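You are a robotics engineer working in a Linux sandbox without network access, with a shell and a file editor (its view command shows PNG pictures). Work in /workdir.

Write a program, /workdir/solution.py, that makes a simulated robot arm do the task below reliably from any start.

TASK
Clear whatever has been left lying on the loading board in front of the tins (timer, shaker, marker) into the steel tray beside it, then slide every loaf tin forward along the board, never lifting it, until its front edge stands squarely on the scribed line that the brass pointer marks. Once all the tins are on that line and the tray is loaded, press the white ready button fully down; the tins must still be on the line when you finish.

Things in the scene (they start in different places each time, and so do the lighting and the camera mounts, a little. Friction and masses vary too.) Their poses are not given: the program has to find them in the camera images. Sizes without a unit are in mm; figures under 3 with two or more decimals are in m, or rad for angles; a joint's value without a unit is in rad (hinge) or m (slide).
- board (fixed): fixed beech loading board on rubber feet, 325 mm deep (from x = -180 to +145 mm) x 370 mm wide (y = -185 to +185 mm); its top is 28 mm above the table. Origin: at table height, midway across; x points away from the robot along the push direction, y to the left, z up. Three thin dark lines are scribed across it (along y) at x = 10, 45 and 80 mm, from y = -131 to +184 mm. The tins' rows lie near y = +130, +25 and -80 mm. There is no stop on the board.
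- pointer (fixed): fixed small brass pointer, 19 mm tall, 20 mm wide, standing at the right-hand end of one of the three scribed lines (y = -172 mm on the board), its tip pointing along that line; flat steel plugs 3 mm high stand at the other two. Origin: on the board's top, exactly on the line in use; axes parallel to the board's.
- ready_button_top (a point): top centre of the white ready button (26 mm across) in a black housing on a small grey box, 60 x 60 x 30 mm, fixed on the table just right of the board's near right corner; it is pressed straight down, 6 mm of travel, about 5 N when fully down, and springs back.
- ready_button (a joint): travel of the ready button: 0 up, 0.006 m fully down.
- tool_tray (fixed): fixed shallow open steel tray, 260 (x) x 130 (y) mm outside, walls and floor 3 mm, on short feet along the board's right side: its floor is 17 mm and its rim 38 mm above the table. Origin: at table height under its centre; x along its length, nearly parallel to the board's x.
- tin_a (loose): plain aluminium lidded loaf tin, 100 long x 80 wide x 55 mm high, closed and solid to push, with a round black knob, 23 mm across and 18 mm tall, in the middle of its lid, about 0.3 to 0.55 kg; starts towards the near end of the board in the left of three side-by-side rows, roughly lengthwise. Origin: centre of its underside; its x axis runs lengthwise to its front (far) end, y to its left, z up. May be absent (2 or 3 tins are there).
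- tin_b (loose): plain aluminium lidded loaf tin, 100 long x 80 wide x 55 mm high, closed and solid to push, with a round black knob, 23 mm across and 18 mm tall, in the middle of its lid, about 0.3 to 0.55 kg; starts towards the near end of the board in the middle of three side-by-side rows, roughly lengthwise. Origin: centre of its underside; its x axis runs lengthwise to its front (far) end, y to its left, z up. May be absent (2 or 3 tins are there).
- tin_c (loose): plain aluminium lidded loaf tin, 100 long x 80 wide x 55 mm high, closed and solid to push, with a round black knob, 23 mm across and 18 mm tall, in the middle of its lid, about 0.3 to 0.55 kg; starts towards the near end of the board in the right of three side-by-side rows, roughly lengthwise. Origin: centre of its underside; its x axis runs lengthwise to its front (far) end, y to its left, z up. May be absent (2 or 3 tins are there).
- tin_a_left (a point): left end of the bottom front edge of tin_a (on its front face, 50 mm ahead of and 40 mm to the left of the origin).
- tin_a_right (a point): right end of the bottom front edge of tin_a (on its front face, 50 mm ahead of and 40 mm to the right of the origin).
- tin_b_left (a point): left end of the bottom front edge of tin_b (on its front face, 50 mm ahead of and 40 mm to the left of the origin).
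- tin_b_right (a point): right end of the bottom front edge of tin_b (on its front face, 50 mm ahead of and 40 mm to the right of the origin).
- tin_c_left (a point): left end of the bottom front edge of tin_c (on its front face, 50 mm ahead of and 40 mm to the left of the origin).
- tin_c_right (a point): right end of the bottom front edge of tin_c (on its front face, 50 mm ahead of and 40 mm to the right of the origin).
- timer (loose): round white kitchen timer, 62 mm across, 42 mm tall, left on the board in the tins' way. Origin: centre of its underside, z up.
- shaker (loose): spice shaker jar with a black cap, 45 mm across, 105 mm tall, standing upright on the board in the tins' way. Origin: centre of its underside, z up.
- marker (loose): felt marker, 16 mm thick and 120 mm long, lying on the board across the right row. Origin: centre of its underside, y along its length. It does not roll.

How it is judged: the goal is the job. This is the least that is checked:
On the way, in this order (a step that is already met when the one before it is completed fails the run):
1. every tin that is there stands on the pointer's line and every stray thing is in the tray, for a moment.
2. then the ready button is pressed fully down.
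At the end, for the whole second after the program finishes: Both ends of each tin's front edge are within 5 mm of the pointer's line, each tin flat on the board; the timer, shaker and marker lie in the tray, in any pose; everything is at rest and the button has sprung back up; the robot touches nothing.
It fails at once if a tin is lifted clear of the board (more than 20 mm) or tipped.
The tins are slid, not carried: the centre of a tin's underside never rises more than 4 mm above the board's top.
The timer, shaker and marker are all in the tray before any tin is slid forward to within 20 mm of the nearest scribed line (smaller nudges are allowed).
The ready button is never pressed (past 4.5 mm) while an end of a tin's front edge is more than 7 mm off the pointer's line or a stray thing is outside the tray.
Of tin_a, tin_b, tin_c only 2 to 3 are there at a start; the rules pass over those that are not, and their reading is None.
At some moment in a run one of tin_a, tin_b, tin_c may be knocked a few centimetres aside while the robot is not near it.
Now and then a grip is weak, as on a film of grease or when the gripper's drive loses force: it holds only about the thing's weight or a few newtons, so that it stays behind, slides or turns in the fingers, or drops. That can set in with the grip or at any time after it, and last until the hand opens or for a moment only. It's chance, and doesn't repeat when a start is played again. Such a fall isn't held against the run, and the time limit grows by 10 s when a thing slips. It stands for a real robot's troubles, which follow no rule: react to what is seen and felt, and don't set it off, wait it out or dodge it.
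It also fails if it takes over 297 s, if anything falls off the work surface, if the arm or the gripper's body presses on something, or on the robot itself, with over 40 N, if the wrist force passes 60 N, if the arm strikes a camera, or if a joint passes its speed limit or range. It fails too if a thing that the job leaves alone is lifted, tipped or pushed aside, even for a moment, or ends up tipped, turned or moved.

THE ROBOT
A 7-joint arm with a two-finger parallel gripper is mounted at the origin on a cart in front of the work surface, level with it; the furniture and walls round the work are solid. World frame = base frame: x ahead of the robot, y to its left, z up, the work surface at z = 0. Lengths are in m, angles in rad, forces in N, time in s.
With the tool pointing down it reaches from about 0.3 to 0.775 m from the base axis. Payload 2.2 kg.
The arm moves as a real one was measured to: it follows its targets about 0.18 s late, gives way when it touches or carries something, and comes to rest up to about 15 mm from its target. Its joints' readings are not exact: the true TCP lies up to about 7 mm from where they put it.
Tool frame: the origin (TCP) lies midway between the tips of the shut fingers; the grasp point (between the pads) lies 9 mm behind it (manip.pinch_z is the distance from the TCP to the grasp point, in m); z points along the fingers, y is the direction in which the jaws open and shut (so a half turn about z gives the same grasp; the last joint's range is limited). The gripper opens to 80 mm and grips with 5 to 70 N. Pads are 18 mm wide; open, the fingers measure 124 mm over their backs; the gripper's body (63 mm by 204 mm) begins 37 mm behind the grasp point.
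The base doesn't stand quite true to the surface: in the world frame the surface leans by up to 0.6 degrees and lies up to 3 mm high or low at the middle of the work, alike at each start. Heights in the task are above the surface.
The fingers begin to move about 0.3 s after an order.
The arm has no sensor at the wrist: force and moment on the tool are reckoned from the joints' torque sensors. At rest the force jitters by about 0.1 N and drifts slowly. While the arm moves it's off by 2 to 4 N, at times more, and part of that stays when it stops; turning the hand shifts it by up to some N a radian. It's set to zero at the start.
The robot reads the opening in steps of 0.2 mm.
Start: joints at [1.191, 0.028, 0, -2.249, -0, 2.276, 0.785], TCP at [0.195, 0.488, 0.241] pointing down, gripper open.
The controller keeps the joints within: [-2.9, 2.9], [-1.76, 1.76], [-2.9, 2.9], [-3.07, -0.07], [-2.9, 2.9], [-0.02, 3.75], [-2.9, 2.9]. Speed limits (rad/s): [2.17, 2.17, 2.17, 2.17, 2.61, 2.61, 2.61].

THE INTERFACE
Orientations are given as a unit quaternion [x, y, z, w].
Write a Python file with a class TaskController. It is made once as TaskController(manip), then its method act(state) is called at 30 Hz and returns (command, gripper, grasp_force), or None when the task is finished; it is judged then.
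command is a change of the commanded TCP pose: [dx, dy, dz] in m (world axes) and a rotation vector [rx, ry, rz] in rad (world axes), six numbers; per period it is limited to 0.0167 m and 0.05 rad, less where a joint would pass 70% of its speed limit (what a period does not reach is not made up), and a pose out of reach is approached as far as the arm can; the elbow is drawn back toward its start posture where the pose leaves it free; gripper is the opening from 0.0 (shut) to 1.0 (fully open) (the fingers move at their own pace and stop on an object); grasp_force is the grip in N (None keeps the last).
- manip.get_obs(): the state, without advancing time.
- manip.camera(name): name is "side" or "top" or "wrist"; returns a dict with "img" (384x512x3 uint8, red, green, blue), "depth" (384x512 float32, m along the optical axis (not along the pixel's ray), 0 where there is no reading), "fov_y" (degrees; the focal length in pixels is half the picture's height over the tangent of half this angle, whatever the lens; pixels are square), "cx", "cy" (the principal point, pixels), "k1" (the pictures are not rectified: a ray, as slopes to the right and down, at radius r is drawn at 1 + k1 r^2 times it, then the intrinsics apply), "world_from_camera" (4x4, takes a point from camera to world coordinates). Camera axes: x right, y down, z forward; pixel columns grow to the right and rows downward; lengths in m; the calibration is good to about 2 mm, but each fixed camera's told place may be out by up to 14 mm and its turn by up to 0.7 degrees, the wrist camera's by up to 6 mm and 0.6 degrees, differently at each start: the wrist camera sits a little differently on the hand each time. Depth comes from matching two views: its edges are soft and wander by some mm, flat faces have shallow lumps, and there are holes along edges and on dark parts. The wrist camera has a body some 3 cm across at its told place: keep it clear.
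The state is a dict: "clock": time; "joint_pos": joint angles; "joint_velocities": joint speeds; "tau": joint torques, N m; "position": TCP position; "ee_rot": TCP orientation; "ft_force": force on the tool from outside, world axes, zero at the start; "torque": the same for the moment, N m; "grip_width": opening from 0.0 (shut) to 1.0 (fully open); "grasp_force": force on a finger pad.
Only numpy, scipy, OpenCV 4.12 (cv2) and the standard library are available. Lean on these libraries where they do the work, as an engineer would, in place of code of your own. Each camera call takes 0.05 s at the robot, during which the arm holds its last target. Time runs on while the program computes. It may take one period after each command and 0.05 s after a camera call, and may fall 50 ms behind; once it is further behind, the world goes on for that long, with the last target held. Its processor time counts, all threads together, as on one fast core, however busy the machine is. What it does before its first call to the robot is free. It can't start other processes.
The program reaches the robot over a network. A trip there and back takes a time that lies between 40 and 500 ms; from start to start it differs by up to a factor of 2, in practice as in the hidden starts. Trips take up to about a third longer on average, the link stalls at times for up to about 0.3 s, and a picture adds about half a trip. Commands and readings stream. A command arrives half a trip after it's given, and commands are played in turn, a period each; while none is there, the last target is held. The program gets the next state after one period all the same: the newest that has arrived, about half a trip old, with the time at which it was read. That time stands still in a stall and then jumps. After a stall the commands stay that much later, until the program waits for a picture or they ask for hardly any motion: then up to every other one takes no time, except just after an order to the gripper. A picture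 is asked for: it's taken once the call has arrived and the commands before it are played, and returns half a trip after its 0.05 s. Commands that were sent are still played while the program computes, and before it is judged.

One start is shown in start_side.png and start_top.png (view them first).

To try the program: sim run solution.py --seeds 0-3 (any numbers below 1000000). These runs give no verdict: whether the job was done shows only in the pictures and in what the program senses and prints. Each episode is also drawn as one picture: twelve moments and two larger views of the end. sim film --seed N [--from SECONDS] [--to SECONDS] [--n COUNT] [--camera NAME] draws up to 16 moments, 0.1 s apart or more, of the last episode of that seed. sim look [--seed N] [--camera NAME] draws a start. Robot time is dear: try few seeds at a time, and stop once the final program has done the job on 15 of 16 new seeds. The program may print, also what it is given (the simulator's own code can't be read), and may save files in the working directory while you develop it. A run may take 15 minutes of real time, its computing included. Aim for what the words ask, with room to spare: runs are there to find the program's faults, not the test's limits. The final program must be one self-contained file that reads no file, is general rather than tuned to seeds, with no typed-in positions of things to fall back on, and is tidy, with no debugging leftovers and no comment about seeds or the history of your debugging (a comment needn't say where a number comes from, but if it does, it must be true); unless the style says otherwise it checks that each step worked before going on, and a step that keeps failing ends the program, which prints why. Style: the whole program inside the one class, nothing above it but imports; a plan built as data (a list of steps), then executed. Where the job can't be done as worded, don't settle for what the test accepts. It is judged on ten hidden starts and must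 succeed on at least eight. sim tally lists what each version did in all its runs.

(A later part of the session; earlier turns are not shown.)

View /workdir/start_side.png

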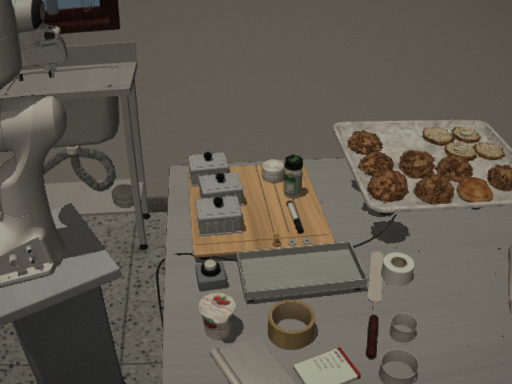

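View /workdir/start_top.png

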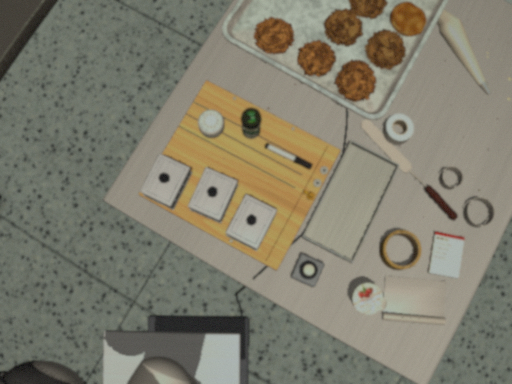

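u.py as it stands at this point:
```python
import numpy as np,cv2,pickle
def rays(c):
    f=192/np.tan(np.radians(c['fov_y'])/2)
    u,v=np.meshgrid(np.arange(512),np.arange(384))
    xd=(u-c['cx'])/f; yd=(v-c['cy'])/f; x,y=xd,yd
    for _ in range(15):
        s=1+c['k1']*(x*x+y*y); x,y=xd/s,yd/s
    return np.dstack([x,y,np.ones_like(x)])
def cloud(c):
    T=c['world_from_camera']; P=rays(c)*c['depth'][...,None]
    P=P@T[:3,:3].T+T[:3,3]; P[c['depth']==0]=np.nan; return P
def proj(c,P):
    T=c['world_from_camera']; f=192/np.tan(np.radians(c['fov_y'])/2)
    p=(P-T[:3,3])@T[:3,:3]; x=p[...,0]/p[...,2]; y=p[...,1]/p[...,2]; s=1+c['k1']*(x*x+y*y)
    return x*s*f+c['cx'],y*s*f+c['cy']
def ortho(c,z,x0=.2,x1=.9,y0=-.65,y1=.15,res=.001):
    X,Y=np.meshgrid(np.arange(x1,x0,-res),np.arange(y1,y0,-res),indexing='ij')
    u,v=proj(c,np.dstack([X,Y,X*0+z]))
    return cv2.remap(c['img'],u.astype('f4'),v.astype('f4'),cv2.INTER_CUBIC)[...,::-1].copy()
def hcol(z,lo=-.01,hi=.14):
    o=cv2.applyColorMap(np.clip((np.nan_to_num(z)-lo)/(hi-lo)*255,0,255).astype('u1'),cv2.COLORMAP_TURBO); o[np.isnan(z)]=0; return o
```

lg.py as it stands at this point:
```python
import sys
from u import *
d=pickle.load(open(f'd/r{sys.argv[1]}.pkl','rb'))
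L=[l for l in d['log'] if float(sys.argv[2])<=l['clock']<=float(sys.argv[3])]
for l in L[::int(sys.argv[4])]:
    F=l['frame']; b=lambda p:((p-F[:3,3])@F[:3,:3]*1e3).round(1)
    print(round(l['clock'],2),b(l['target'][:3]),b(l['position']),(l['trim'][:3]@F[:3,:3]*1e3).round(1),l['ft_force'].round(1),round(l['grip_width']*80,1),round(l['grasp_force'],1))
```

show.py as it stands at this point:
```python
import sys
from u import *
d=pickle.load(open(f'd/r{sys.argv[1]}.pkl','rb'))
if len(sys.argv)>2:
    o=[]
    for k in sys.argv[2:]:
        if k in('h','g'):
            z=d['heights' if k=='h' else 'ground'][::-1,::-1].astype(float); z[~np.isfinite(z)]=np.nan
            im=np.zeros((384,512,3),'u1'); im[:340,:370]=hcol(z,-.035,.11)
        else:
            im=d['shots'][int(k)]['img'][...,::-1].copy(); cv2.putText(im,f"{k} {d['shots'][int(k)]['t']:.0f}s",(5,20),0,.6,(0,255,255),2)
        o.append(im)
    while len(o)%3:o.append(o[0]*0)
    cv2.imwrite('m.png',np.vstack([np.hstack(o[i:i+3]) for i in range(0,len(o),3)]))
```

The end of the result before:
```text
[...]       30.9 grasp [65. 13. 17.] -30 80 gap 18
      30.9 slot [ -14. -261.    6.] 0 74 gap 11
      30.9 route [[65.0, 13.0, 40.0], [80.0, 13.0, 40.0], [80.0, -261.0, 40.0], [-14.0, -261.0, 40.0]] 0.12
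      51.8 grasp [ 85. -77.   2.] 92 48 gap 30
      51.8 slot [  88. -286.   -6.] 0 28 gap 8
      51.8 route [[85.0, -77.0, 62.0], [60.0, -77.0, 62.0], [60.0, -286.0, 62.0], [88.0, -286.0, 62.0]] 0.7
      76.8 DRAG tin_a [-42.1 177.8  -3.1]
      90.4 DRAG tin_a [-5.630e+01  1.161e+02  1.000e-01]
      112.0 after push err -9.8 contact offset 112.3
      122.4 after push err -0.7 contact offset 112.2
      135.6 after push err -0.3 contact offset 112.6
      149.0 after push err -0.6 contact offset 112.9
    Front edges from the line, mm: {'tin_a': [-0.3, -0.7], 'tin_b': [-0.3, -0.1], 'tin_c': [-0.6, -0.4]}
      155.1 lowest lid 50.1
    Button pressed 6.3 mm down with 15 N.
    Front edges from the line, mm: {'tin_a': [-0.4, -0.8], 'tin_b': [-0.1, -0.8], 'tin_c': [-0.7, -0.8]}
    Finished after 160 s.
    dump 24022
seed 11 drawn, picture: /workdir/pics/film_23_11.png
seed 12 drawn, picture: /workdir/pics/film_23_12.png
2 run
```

```bash
cd /workdir; python3 - <<'E'
from u import *
d=pickle.load(open('d/r24022.pkl','rb'))
for k,s in enumerate(d['shots']):
    if s.get('tins'): print(k,round(s['t'],1),[(t*[1e3,1e3,57]).round(1).tolist() for t in s['tins']])
E
python3 lg.py 24022 82 88 9; python3 show.py 24022 4 6 10 20 21 22; sim film --seed 12 --from 5 --to 30 --n 12 --camera top
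```

View /workdir/m.png

```text
4 6.8 [[-97.2, 130.1, -1.3], [-119.7, 27.8, 3.9], [-119.1, -84.6, -5.0]]
19 74.2 [[-41.7, 177.5, -3.9], [-119.3, 28.0, 4.3], [-119.8, -84.5, -5.8]]
20 76.8 [[-42.1, 177.8, -3.1], [-119.8, 28.1, 2.8]]
21 78.5 [[-41.3, 180.6, -3.6], [-118.5, 31.0, 3.3]]
22 90.4 [[-56.3, 116.1, 0.1], [-119.8, 28.8, 2.8], [-121.3, -83.3, -4.8]]
23 91.8 [[-55.9, 118.0, -0.1]]
24 101.8 [[-56.9, 129.7, 1.7], [-120.1, 28.6, 2.4], [-121.2, -83.1, -4.9]]
25 112.0 [[-49.8, 130.2, -0.3], [-119.9, 28.5, 3.0]]
26 122.4 [[-40.7, 132.8, -0.8], [-119.7, 28.6, 3.4]]
27 123.5 [[-41.3, 132.6, -1.5], [-120.8, 28.3, 3.2], [-121.3, -83.2, -5.4]]
28 135.6 [[-40.4, 132.8, -0.5], [-40.3, 27.7, -0.5]]
29 136.8 [[-41.2, 132.6, -1.3], [-40.8, 28.1, -0.2], [-121.4, -83.3, -5.7]]
30 149.0 [[-40.2, 132.9, -0.5], [-40.2, 27.6, -0.6], [-40.6, -77.2, 0.3]]
31 149.9 [[-40.5, 132.8, -0.3], [-40.2, 27.6, 0.2], [-40.5, -77.5, 0.2]]
34 160.1 [[-40.6, 132.7, -0.2], [-40.4, 27.5, -0.6], [-40.7, -77.7, -0.1]]
82.01 [-41.3 180.6  59. ] [-39.8 182.4  61. ] [-0.1  2.3 -0.7] [-0.   2.   0.2] 50.0 0.0
82.33 [-41.3 180.6  59. ] [-39.9 182.6  60.8] [-0.7  1.5 -1.4] [0.4 0.1 0.2] 50.0 0.0
82.63 [-41.3 180.6  59. ] [-39.8 182.6  60.8] [-1.3  0.6 -2.2] [-0.5  0.7  0.6] 50.0 0.0
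82.91 [-41.3 180.6  59. ] [-39.8 182.2  60.5] [-1.6  0.3 -2.5] [-1.3  1.1  0.4] 50.0 0.0
83.23 [-41.3 180.6  59. ] [-40.1 181.6  59.8] [-1.6  0.3 -2.5] [-2.3  1.9 -0. ] 49.2 0.0
83.53 [-41.3 180.6  59. ] [-40.1 181.7  59.7] [-1.6  0.3 -2.5] [-2.2  1.4  0.6] 22.8 0.7
83.83 [-41.4 180.   59. ] [-40.1 181.7  59.6] [-1.8  0.1 -6.6] [-3.3  2.2  3.4] 22.1 30.0
84.12 [-41.9 174.8  59.1] [-40.1 181.6  59.6] [-2.4 -0.4 -6.9] [-3.7  2.1  5. ] 22.1 30.0
84.42 [-43.  165.4  59.2] [-39.7 181.4  59.1] [-2.9 -0.8 -7.1] [0.1 3.5 2.6] 22.1 24.5
84.72 [-44.2 154.   59.4] [-39.2 176.   55.4] [-3.8 -0.7 -7.1] [2.5 3.9 3.5] 22.3 24.9
85.03 [-45.4 143.3  59.5] [-39.9 167.2  55.3] [-5.1 -0.5 -7.1] [1.3 4.5 3.6] 22.3 24.3
85.32 [-46.2 136.   59.6] [-41.7 156.1  55.3] [-6.3 -0.4 -7. ] [-0.7  5.6  5.4] 22.3 24.3
85.62 [-46.7 133.8  59.6] [-43.9 147.3  55.3] [-7.1 -0.1 -7. ] [1.2 4.1 5.3] 22.3 24.3
85.92 [-52.8 133.8  59.6] [-45.5 143.5  55.3] [-7.3 -0.1 -7. ] [1.9 3.3 3.7] 22.3 24.4
86.22 [-52.8 133.8  59.6] [-49.1 141.2  55.3] [-7.3 -0.1 -7. ] [0.6 4.1 3.6] 22.3 24.3
86.53 [-52.8 133.8  59.6] [-50.4 140.6  55.4] [-8.2 -2.5 -7. ] [1.3 3.6 3.4] 22.3 24.3
86.83 [-52.8 133.8  59.6] [-51.4 139.9  55.4] [-9.1 -5.4 -7. ] [0.9 3.5 3.3] 22.3 24.3
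87.13 [-52.8 133.8  59.6] [-53.1 138.1  55.4] [-9.4 -7.7 -7. ] [0.8 4.  4.2] 22.3 24.3
87.42 [-52.8 133.8  59.6] [-54.  136.2  55.4] [-9.2 -8.8 -3. ] [1.3 4.5 3.6] 22.3 24.3
87.72 [-52.8 133.8  59.6] [-54.6 134.3  55.5] [-9.2 -8.8 -3. ] [0.9 2.7 1. ] 22.3 24.3
picture: /workdir/pics/part_0_12.png
```

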